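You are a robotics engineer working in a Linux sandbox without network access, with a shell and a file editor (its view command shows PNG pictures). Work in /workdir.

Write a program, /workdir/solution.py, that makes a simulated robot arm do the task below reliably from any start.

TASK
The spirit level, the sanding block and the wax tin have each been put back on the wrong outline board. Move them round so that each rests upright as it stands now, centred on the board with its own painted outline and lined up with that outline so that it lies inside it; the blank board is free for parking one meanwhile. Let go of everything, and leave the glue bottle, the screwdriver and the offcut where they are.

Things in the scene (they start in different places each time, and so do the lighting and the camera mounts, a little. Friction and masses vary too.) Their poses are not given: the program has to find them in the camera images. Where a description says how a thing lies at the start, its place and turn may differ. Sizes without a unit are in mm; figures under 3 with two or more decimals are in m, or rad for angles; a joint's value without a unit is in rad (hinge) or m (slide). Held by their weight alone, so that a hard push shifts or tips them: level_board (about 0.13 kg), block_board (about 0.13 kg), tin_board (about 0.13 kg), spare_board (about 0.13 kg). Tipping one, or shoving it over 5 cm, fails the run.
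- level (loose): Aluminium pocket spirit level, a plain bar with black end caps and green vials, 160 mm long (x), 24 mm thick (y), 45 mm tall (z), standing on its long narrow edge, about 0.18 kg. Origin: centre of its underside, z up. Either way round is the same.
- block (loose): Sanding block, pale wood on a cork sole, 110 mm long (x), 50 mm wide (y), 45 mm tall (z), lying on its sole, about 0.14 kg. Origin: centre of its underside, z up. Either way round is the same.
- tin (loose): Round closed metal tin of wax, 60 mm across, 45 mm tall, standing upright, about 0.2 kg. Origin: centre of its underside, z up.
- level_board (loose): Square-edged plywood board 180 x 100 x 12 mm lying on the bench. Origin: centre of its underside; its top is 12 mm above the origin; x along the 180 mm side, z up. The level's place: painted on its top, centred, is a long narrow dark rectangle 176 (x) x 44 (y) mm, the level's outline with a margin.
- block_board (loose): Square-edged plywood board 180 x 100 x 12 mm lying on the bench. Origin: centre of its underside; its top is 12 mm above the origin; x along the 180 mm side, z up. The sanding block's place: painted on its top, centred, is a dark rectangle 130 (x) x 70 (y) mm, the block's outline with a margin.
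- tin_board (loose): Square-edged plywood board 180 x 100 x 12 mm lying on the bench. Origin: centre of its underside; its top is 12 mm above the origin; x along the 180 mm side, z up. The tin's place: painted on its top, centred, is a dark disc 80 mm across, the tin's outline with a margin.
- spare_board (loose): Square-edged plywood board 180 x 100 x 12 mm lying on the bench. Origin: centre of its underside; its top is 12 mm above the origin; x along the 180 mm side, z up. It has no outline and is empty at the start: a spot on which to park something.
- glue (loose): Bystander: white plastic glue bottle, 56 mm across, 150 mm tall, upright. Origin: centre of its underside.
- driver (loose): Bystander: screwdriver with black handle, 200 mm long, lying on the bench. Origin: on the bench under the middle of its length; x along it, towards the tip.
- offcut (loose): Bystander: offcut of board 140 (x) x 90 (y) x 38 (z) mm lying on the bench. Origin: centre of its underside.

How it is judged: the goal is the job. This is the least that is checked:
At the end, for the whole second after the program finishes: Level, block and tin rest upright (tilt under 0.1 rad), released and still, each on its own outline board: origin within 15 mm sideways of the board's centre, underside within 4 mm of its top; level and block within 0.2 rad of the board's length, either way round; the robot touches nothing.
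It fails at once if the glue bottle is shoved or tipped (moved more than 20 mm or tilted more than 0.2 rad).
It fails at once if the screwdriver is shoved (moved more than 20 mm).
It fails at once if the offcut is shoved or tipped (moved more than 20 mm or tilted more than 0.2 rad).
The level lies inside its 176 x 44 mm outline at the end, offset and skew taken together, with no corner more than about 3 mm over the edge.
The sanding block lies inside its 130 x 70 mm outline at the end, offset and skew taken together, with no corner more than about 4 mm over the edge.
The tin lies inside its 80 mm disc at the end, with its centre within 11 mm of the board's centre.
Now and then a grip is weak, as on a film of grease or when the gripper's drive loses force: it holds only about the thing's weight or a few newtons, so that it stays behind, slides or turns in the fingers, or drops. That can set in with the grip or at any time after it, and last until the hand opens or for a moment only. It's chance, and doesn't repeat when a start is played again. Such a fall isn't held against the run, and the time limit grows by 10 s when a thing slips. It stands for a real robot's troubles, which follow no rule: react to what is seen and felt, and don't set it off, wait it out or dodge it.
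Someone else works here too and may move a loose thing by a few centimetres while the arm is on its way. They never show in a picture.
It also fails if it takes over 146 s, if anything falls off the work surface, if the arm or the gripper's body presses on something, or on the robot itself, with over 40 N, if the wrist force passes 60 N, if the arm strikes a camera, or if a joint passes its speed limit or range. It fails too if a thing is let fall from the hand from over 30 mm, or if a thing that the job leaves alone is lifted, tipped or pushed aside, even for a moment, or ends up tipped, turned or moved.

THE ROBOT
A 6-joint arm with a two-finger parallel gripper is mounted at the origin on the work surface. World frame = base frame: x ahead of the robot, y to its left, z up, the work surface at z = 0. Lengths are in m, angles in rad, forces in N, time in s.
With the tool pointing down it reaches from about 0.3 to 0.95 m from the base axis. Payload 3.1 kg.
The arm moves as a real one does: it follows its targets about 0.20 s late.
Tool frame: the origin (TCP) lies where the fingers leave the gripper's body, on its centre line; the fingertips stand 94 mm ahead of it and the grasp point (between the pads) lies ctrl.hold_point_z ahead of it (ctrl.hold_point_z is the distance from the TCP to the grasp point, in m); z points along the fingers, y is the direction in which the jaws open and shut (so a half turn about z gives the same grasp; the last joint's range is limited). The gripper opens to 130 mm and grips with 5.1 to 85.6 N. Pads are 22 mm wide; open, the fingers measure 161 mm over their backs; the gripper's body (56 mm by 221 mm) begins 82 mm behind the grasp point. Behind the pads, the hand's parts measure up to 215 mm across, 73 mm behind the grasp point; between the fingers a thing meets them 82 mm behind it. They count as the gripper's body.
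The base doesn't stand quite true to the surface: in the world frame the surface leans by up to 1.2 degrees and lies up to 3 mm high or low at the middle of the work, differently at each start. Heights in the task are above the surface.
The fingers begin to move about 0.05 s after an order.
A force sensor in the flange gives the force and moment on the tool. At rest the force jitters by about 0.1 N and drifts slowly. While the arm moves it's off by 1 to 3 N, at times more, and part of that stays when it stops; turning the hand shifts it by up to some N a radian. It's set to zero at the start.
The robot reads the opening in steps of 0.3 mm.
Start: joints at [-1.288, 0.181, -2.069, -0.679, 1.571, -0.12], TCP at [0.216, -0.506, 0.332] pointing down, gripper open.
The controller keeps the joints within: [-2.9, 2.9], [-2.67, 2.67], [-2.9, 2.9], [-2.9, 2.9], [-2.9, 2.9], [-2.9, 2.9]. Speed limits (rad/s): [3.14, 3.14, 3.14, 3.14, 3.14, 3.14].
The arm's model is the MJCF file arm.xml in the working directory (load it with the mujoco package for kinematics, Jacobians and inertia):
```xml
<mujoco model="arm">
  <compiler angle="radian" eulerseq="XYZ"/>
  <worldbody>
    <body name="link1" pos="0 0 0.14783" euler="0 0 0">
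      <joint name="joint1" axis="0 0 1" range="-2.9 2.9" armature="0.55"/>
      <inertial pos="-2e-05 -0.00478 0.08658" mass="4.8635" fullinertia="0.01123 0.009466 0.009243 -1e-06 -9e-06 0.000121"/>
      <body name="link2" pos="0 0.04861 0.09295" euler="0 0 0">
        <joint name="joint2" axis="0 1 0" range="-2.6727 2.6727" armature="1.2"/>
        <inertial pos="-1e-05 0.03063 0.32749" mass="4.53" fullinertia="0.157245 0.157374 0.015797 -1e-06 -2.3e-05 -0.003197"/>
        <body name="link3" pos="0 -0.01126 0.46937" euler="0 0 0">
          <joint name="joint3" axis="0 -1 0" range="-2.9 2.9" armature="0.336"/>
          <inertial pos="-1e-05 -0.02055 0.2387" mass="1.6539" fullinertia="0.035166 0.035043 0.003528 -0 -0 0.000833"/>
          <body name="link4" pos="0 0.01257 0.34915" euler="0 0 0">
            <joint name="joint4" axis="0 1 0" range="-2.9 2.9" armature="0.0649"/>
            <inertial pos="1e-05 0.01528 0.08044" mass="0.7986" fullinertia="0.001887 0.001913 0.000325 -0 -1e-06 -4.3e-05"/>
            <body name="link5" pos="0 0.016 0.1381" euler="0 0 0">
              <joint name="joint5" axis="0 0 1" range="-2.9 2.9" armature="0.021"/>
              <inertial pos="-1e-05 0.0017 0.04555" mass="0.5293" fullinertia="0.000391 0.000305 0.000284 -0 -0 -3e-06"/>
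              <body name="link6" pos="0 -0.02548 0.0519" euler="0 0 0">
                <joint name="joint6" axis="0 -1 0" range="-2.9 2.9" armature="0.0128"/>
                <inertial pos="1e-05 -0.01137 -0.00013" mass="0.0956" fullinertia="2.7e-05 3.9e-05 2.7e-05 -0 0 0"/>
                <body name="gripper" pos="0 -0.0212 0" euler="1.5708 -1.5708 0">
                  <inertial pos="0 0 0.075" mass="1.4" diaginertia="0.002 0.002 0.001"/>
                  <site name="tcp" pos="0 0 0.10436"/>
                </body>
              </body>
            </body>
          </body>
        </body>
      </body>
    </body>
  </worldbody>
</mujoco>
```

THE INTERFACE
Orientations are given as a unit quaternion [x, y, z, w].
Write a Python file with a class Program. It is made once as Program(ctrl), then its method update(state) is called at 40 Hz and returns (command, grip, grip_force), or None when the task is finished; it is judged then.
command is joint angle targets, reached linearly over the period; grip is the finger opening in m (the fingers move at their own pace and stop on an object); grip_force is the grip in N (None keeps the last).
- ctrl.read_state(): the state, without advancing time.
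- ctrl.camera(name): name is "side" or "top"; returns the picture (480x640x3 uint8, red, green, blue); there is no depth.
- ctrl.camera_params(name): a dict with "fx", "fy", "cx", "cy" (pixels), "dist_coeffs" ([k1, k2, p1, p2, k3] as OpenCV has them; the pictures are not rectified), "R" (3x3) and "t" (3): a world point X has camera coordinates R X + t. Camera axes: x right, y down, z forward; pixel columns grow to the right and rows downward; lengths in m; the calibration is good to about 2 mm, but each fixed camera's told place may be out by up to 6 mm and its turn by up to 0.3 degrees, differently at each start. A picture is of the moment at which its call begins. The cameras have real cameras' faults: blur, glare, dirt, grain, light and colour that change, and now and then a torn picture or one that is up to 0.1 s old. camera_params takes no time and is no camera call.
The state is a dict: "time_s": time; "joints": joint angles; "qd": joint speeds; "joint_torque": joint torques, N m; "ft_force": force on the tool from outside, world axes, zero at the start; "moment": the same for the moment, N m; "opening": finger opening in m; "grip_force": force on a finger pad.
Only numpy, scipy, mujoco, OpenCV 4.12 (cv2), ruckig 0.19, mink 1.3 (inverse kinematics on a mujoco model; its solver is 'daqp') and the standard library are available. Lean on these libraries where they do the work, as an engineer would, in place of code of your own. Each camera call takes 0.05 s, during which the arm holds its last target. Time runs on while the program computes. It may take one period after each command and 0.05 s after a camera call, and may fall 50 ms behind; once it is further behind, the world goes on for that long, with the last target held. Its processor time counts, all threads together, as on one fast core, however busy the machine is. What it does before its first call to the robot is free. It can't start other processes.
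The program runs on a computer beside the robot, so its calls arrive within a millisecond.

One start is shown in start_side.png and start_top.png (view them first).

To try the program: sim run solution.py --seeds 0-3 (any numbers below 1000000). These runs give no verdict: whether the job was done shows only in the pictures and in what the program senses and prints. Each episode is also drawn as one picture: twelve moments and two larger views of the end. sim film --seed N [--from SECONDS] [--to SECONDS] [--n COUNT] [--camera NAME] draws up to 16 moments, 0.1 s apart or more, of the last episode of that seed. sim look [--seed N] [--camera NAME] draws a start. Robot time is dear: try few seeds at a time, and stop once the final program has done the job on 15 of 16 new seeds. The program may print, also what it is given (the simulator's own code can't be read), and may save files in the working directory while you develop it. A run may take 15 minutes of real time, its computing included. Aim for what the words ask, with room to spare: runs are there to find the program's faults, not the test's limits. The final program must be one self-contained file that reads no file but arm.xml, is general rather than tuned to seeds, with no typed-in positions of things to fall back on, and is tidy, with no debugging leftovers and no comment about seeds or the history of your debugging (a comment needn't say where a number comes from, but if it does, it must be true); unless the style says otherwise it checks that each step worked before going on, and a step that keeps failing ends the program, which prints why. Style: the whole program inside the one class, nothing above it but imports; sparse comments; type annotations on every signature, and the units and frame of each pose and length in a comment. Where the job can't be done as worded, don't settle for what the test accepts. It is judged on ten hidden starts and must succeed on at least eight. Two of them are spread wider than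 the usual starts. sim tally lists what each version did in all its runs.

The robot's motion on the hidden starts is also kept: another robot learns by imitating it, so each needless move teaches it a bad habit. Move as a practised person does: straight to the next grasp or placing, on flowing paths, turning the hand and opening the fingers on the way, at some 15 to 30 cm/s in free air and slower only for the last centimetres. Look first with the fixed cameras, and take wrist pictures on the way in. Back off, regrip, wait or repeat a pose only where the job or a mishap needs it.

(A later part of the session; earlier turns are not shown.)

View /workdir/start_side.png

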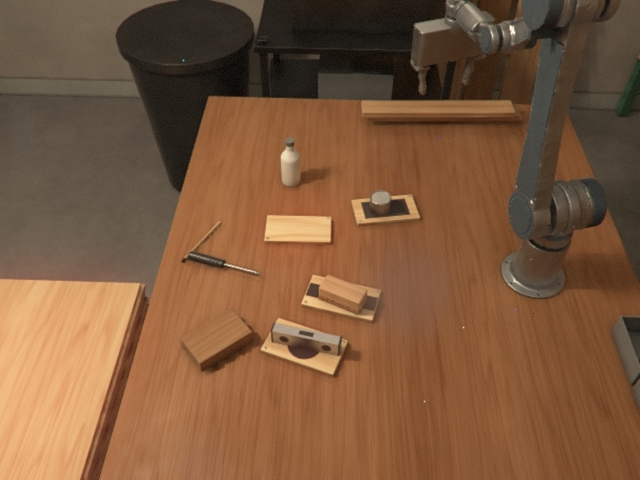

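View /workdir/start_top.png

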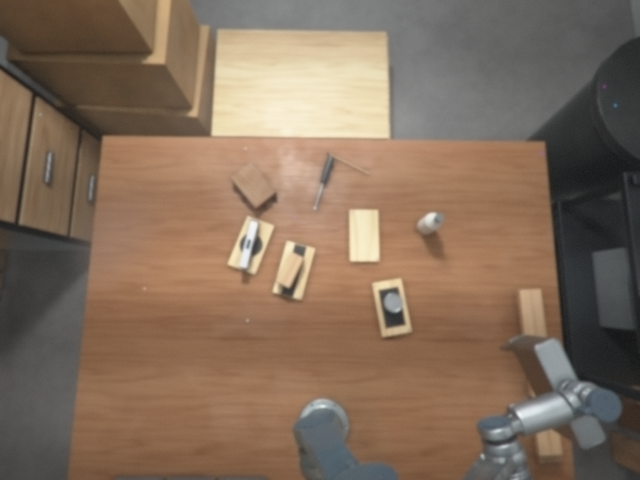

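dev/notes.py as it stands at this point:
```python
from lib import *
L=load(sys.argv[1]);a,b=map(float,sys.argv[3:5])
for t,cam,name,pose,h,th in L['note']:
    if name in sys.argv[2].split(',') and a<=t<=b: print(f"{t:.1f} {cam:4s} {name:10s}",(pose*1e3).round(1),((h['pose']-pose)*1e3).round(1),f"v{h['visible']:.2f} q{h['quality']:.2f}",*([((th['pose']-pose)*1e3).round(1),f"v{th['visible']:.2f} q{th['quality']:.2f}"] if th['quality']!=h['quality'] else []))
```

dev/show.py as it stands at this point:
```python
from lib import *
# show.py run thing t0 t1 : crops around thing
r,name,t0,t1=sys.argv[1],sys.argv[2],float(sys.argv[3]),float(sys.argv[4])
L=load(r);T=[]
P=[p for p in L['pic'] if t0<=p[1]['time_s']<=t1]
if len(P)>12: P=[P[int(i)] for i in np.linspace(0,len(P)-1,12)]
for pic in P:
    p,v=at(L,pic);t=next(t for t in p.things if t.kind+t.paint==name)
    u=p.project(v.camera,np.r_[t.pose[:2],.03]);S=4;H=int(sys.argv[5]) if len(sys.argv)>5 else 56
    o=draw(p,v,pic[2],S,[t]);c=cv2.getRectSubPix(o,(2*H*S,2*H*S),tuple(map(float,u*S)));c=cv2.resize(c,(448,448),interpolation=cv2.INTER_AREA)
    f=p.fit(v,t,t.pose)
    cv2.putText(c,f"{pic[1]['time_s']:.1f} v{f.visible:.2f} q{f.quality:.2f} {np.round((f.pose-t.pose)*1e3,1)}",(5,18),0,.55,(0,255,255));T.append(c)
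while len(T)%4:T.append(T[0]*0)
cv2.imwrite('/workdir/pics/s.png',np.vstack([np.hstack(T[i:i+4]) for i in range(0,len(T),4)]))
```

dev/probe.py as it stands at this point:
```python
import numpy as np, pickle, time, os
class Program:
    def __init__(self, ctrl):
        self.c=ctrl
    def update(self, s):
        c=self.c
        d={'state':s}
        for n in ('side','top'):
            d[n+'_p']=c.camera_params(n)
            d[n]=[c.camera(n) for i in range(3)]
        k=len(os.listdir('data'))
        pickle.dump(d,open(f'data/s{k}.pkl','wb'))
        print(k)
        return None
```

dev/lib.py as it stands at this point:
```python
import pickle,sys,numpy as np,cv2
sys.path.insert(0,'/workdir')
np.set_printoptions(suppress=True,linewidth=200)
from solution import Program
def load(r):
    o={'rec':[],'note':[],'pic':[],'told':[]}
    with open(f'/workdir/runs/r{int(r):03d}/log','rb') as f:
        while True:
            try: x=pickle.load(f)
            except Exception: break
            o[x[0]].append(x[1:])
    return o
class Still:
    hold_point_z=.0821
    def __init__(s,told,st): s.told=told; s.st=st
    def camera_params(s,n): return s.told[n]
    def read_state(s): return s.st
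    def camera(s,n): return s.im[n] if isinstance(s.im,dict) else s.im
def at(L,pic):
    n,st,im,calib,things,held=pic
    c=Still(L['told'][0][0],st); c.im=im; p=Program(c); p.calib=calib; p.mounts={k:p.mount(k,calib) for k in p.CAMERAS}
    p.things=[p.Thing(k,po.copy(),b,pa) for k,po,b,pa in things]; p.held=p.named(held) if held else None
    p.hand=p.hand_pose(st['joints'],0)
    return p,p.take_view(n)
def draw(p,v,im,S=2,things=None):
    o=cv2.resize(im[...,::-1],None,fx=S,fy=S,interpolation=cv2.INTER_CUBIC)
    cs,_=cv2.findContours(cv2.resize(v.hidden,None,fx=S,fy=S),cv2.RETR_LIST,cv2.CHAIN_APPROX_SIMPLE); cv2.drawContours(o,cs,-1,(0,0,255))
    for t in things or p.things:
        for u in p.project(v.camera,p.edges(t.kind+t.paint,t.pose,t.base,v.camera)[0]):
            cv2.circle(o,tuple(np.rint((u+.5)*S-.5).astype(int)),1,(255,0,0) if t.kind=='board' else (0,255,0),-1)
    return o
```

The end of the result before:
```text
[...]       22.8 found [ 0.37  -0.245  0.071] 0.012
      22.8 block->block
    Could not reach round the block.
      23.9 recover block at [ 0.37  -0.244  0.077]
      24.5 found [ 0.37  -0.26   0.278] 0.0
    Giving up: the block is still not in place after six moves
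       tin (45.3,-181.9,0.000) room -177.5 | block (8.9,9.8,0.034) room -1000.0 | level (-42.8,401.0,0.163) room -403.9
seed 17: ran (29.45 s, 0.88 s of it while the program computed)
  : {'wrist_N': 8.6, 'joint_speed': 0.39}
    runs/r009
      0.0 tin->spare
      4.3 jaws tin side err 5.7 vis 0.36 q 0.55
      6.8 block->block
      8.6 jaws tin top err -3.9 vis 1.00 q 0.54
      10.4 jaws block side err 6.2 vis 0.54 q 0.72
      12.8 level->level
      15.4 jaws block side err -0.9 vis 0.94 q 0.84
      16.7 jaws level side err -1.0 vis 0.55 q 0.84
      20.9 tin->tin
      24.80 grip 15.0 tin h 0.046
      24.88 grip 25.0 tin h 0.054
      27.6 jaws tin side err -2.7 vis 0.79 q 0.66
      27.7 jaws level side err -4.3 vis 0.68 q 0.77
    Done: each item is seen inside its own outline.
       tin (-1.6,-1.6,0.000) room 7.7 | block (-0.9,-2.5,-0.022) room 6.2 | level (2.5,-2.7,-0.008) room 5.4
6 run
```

```bash
cd /workdir; df -h . | tail -1; python dev/notes.py 5 block,level 0 14 | awk 'NR%2==0 || NF>12' | head -70; python dev/notes.py 8 block 0 10;  python dev/show.py 5 block 7.5 13.6; cp pics/s.png pics/s1.png; python dev/show.py 8 block 0 14.4
```

View /workdir/pics/s1.png

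View /workdir/pics/s.png

```text
/dev/vda        252G  3.0G   79G   4% /
1.7 side block      [ 620.9 -100.   -85.4] [ 0.  -0.  -6.5] v1.00 q0.72
1.7 side level      [ 450.2 -247.8  196.1] [ 0.4 -0.4  6.3] v1.00 q0.74
2.1 side block      [ 620.9 -100.   -87.9] [ 0.1 -0.  -3.5] v1.00 q0.73
2.1 side level      [ 450.4 -248.   199. ] [ 0.2 -0.5  1.3] v1.00 q0.66
2.5 side block      [ 620.9 -100.   -89. ] [-0.  -0.  -3.9] v1.00 q0.73
2.5 side level      [ 450.5 -248.3  199.5] [ 0.1 -0.1  2.8] v1.00 q0.72
2.9 side block      [ 620.9 -100.   -90. ] [ 0.   0.  -0.8] v1.00 q0.73
2.9 side level      [ 450.6 -248.3  200.3] [ 0.3 -0.4  8.5] v0.97 q0.62
3.4 side level      [ 450.7 -248.4  202.3] [ 0.4 -0.7 20.2] v0.65 q0.63
3.8 side block      [ 620.9 -100.   -90.3] [ 0.   0.1 -4.1] v1.00 q0.71
3.8 side level      [ 450.7 -248.5  204. ] [-0.3  0.1 -7.1] v0.86 q0.65
4.2 side block      [ 620.9 -100.   -91. ] [-0.1  0.  -0.7] v1.00 q0.71
4.2 side level      [ 450.6 -248.5  202.3] [ 0.1 -0.1  0.9] v1.00 q0.64
4.6 side level      [ 450.6 -248.5  202.6] [-0.   0.3 -0.8] v1.00 q0.71
5.0 side block      [ 620.9 -100.   -91.1] [ 0.  -0.  -0.7] v1.00 q0.70
5.0 side level      [ 450.6 -248.4  202.3] [ 0.1 -0.  -0.1] v1.00 q0.66
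5.5 side level      [ 450.6 -248.4  202.3] [-0.1  0.1 -0.1] v1.00 q0.70
5.9 side level      [ 450.6 -248.4  202.3] [ 0.  -0.  -1.9] v1.00 q0.65
6.7 side block      [ 619.6 -100.7  -91.1] [ 0.  -0.   1.8] v1.00 q0.71
6.7 side level      [ 449.3 -249.   201.9] [-0.1  0.1 -0.2] v1.00 q0.71
7.1 side block      [ 619.6 -100.7  -90.8] [ 0.1 -0.   0.6] v1.00 q0.72
7.1 side level      [ 449.3 -249.   201.8] [-0.  -0.1  0.7] v1.00 q0.65
7.6 top  block      [ 619.7 -100.7  -90.7] [-0.2  0.2 16.9] v1.00 q0.58 [-9.9 50.5  5.7] v1.00 q0.70
7.6 top  level      [ 449.3 -249.   202. ] [ -3.2   2.2 -21.5] v1.00 q0.34 [  11.3  -17.2 -189.6] v1.00 q0.54
8.0 side level      [ 449.3 -249.   202. ] [ 0.4 -0.2 15.6] v0.69 q0.58
8.8 top  block      [ 619.6 -101.   -90.9] [-0.3  0.4 20. ] v1.00 q0.57 [-9.7 50.5  1.7] v1.00 q0.71
8.9 top  block      [ 619.6 -101.   -90.9] [-0.2  0.5 24.7] v1.00 q0.57 [-9.5 50.5  4.7] v1.00 q0.72
8.9 top  level      [ 449.5 -249.4  203.8] [ -2.5   2.8 -23.6] v1.00 q0.34 [  11.1  -17.3 -192.4] v1.00 q0.53
9.3 top  block      [610.2 -50.6 -86.3] [-0.1 -0.1 -2.5] v1.00 q0.73
9.3 top  level      [ 449.5 -249.4  203.8] [ -2.7   2.5 -21.1] v1.00 q0.33 [  11.1  -17.2 -191.9] v1.00 q0.53
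9.8 top  block      [610.1 -50.6 -87.1] [  0.1  -0.1 -12.3] v1.00 q0.72
9.8 top  level      [ 460.6 -266.6   11.9] [ 0.1 -0.   0.6] v1.00 q0.53
10.4 side block      [610.2 -50.7 -90.4] [  7.1   4.  151. ] v0.38 q0.66
10.9 side block      [617.6 -45.8  60.5] [0.3 1.  6.9] v0.68 q0.61
10.9 side level      [ 461.6 -266.2   12.1] [ 5.5 -4.2 13.4] v0.31 q0.49 [-10.8  17.9 217.2] v0.48 q0.63
12.4 side block      [620.7 -45.2  80.8] [-0.1  0.6  1. ] v0.85 q0.59
12.4 side level      [ 461.6 -266.2   12.1] [  2.1  -0.5 -11.9] v0.94 q0.29 [-11.2  17.  188.6] v0.96 q0.69
12.8 side block      [620.7 -44.9  81.4] [ 0.   0.  -8.9] v0.64 q0.70
1.6 side block      [600.9   6.6 -97.4] [ -0.   -0.  -11.4] v1.00 q0.67
2.0 side block      [ 600.9    6.6 -101.8] [-0.   0.1 -6.5] v1.00 q0.66
2.4 side block      [ 600.8    6.6 -103.8] [-0.1  0.  -4.1] v1.00 q0.67
2.8 side block      [ 600.8    6.6 -104.8] [-0.2  0.1 -3.6] v1.00 q0.66
3.3 side block      [ 600.8    6.7 -105.5] [-0.  -0.  -2.4] v1.00 q0.66
4.1 side block      [ 600.8    6.6 -106.1] [ 0.   0.1 -3.8] v1.00 q0.66
4.5 side block      [ 600.8    6.7 -106.8] [-0.2 -0.2  5.5] v1.00 q0.61
4.9 side block      [ 600.7    6.6 -105.8] [-0.1 -0.1  8. ] v1.00 q0.63
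5.4 side block      [ 600.7    6.6 -104.4] [  0.4   0.7 -15.8] v0.71 q0.72
7.0 top  block      [ 600.9    6.9 -106.4] [-0.4  0.  27.3] v1.00 q0.59
7.4 top  block      [ 600.9    6.9 -103. ] [ 0.5 -0.1 23.5] v1.00 q0.59
7.9 top  block      [601.    6.8 -99.8] [ 0.1  0.  15.3] v1.00 q0.58
8.3 side block      [601.    6.8 -97.8] [ -0.7   0.3 -25.5] v0.38 q0.58
8.7 side block      [ 601.4    7.2 -100.4] [ -0.4  -0.3 -28.1] v0.51 q0.50
```

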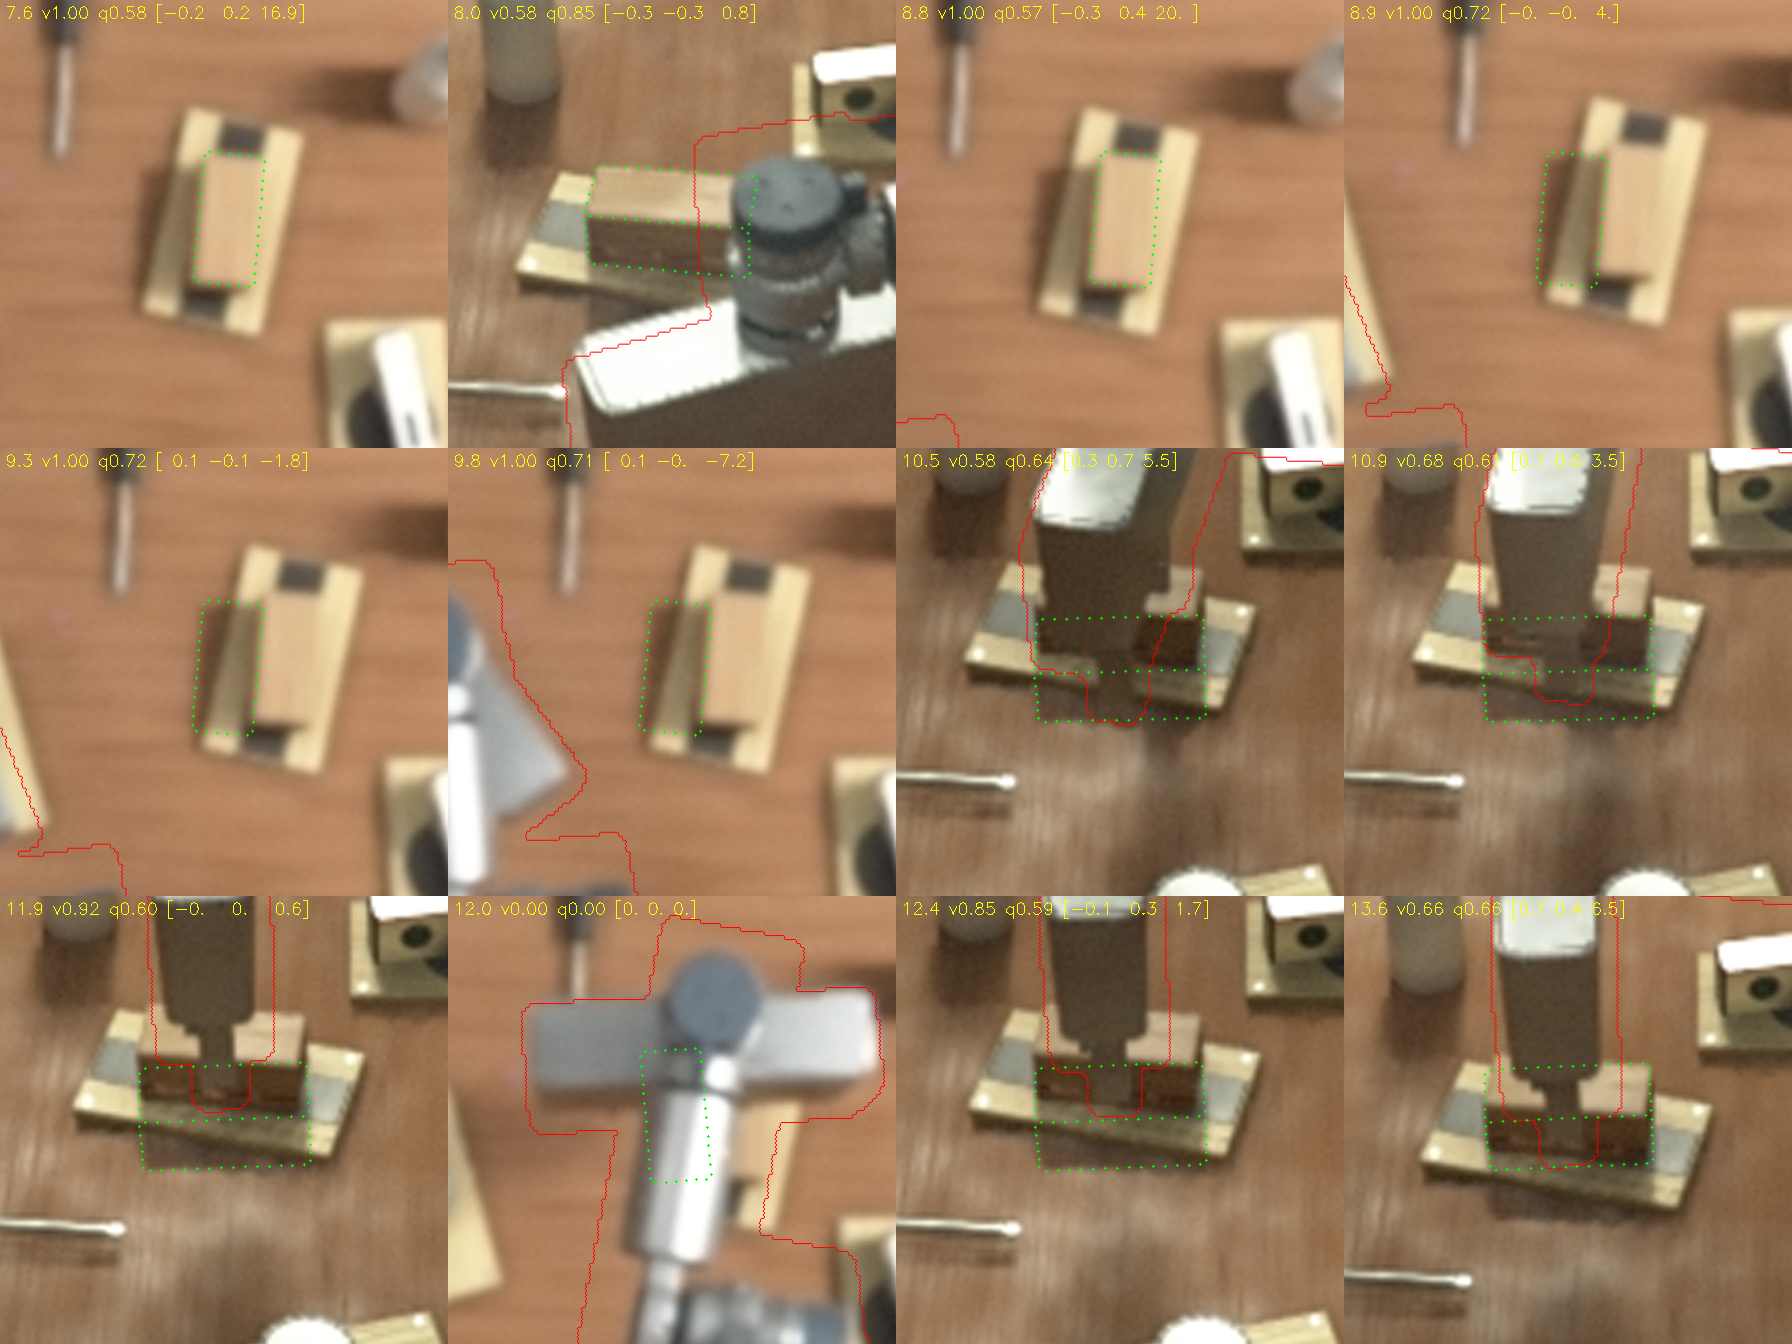

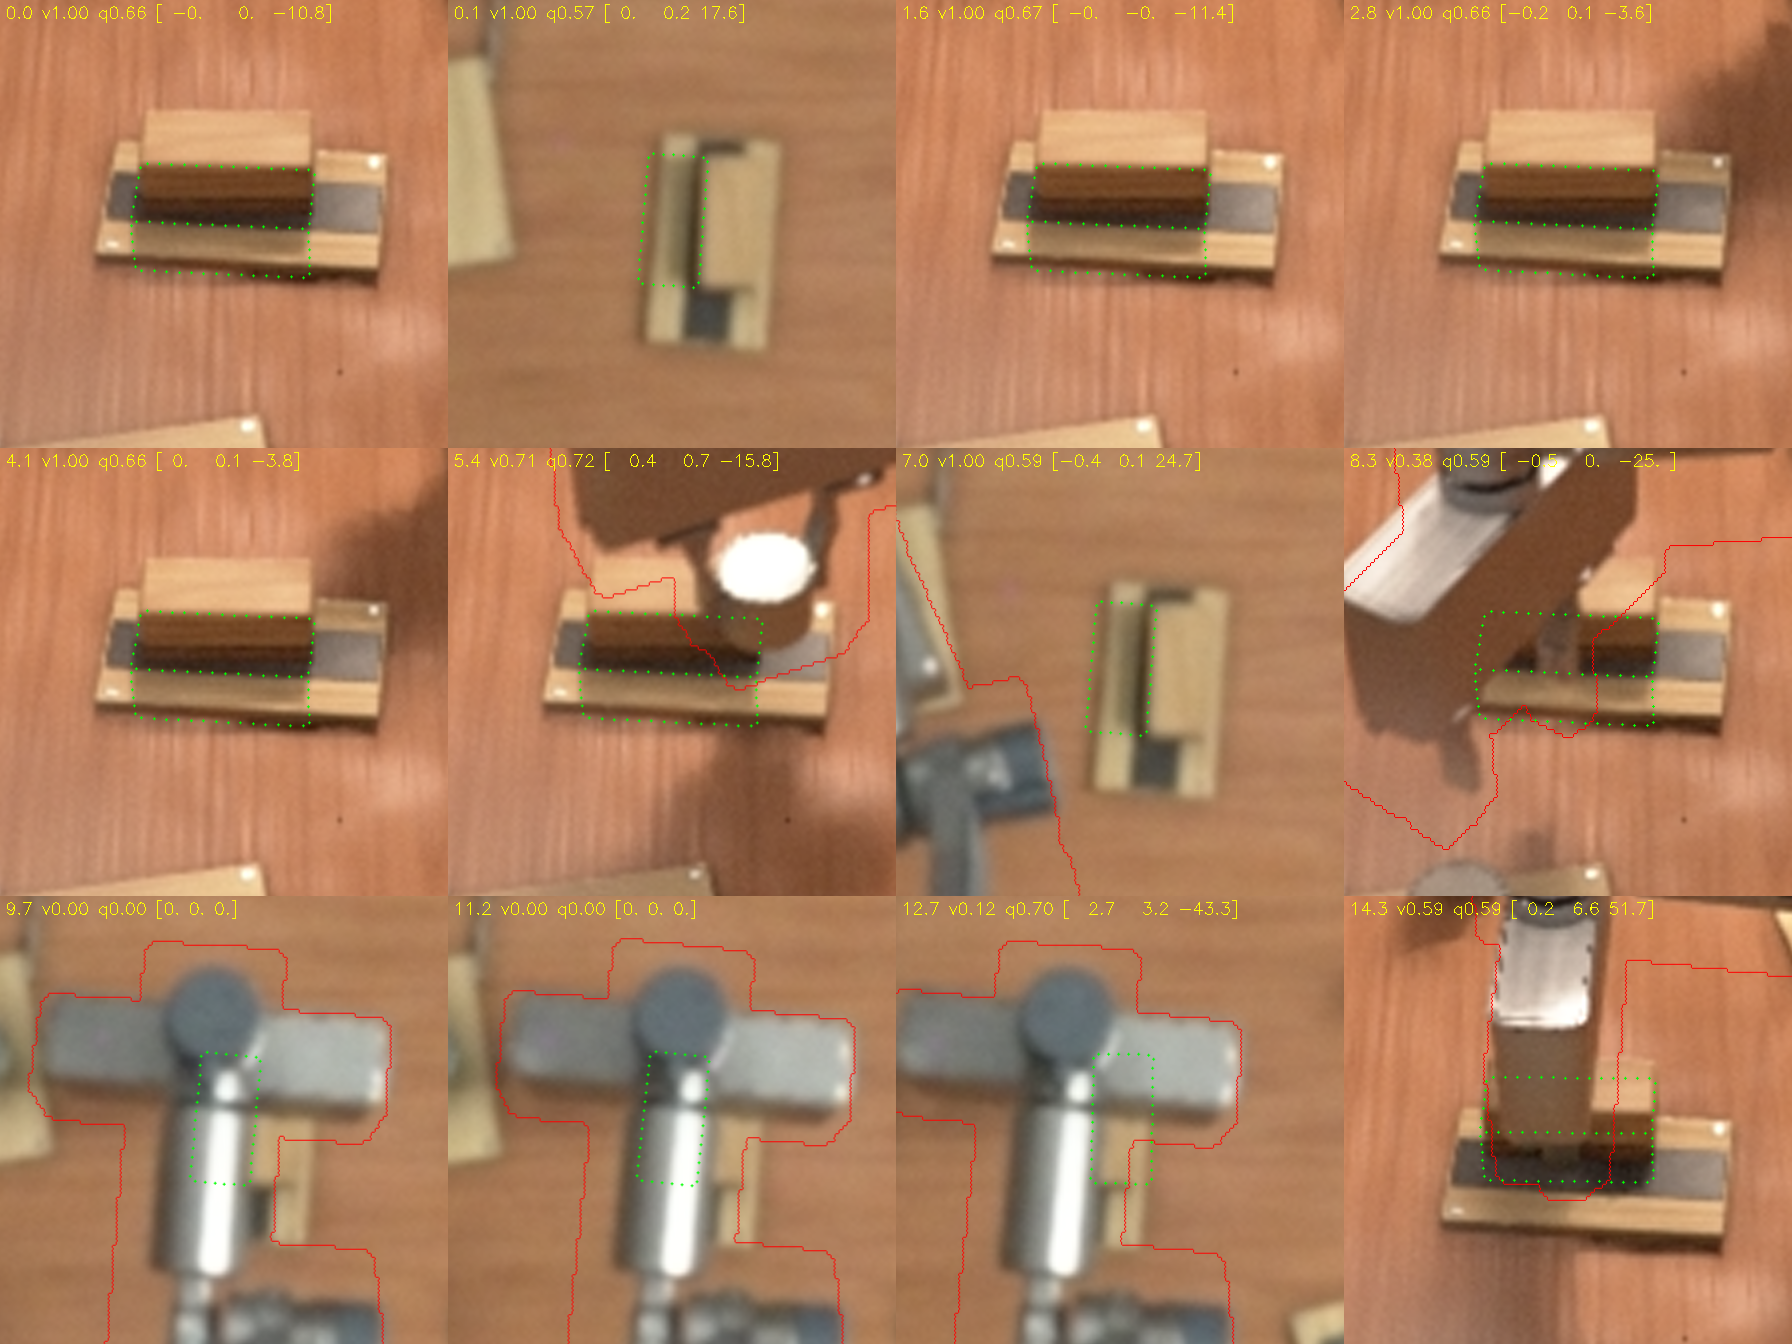

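```bash
cd /workdir; mkdir -p old; mv data/e*.pkl old/; sim run dev/probe.py --seeds 16-63 | grep "^seed\|^    [0-9]" | paste - - | awk '{printf "%s>%s ", $2,$NF}'; ls data | wc -l
cat > dev/col.py <<'E'
from lib import *
out={}
for k in range(16):
    d=pickle.load(open(f'/workdir/data/s{k}.pkl','rb'))
    c=Still({n:d[n+'_p'] for n in('side','top')},d['state']);c.im={n:d[n][1] for n in('side','top')}
    p=Program(c);p.survey()
    for n in p.CAMERAS:
        v=p.take_view(n)
        for name,pts in(('block',[(x,0,.045) for x in(-.04,0,.04)]),('level',[(x,0,.045) for x in(-.05,.05)]),('tin',[(0,0,.045)]),('glue',[(0,0,.08)]),('board',[(0,0,.012)]),('offcut',[(0,0,.038)]),('board',[(.12,0,0)])):
            t=p.named(name);u=p.project(n,np.array(pts)@p.spin(t.pose[2]).T+[*t.pose[:2],t.base]).round().astype(int)
            out.setdefault((n,name+str(pts[0][0]>.1)),[]).append(v.colour[u[:,1],u[:,0]].mean(0))
for k,a in out.items():
    a=np.array(a);print(k,'L',np.sort(a[:,0]).round(2)[[0,1,2,8,-2,-1]],'warm',np.sort((a[:,1]/1.3+a[:,2]/.8)/a[:,0]).round(2)[[0,1,2,8,-3,-2,-1]])
E
python dev/col.py
```

```text
16:>16 17:>17 18:>19 19:>18 20:>20 21:>21 22:>22 23:>23 24:>24 25:>25 26:>27 27:>26 28:>28 29:>29 30:>31 31:>30 32:>32 33:>33 34:>35 35:>34 36:>36 37:>37 38:>38 39:>39 40:>40 41:>41 42:>43 43:>42 44:>44 45:>45 46:>46 47:>47 48:>48 49:>49 50:>50 51:>51 52:>52 53:>53 54:>54 55:>55 56:>56 57:>59 58:>58 59:>57 60:>60 61:>63 62:>61 63:>62 64
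('side', 'blockFalse') L [1.1  1.12 1.16 1.23 1.32 1.4 ] warm [0.38 0.39 0.41 0.59 0.67 0.72 0.89]
('side', 'levelFalse') L [0.94 1.01 1.05 1.24 1.46 2.23] warm [0.02 0.09 0.1  0.18 0.26 0.39 0.49]
('side', 'tinFalse') L [0.82 0.9  0.92 1.19 1.65 1.85] warm [0.06 0.07 0.08 0.13 0.18 0.34 0.39]
('side', 'glueFalse') L [0.8  0.95 1.14 1.58 1.76 1.81] warm [0.01 0.09 0.11 0.19 0.33 0.35 0.41]
('side', 'boardFalse') L [1.05 1.11 1.16 1.24 1.31 1.34] warm [0.19 0.29 0.32 0.43 0.53 0.6  0.73]
('side', 'offcutFalse') L [0.92 0.94 0.96 1.   1.08 1.12] warm [0.56 0.57 0.58 0.63 0.7  0.75 0.82]
('side', 'boardTrue') L [0.76 0.84 0.84 0.88 0.93 0.93] warm [0.52 0.52 0.6  0.77 0.83 0.88 0.96]
('top', 'blockFalse') L [1.06 1.1  1.15 1.2  1.31 1.33] warm [0.25 0.32 0.33 0.42 0.51 0.52 0.53]
('top', 'levelFalse') L [1.16 1.18 1.23 1.39 1.63 1.72] warm [-0.14 -0.06 -0.05  0.01  0.04  0.06  0.07]
('top', 'tinFalse') L [1.02 1.04 1.08 1.21 1.48 1.49] warm [-0.19 -0.11 -0.09 -0.01  0.02  0.02  0.03]
('top', 'glueFalse') L [0.76 0.81 1.   1.46 1.71 1.72] warm [-0.1  -0.02 -0.01  0.05  0.1   0.13  0.14]
('top', 'boardFalse') L [1.06 1.07 1.16 1.28 1.33 1.34] warm [0.05 0.1  0.18 0.25 0.36 0.37 0.37]
('top', 'offcutFalse') L [0.86 0.89 0.92 0.95 1.07 1.09] warm [0.26 0.33 0.35 0.46 0.56 0.57 0.61]
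('top', 'boardTrue') L [0.81 0.82 0.82 0.87 0.91 0.92] warm [0.27 0.33 0.38 0.52 0.61 0.64 0.7 ]
```

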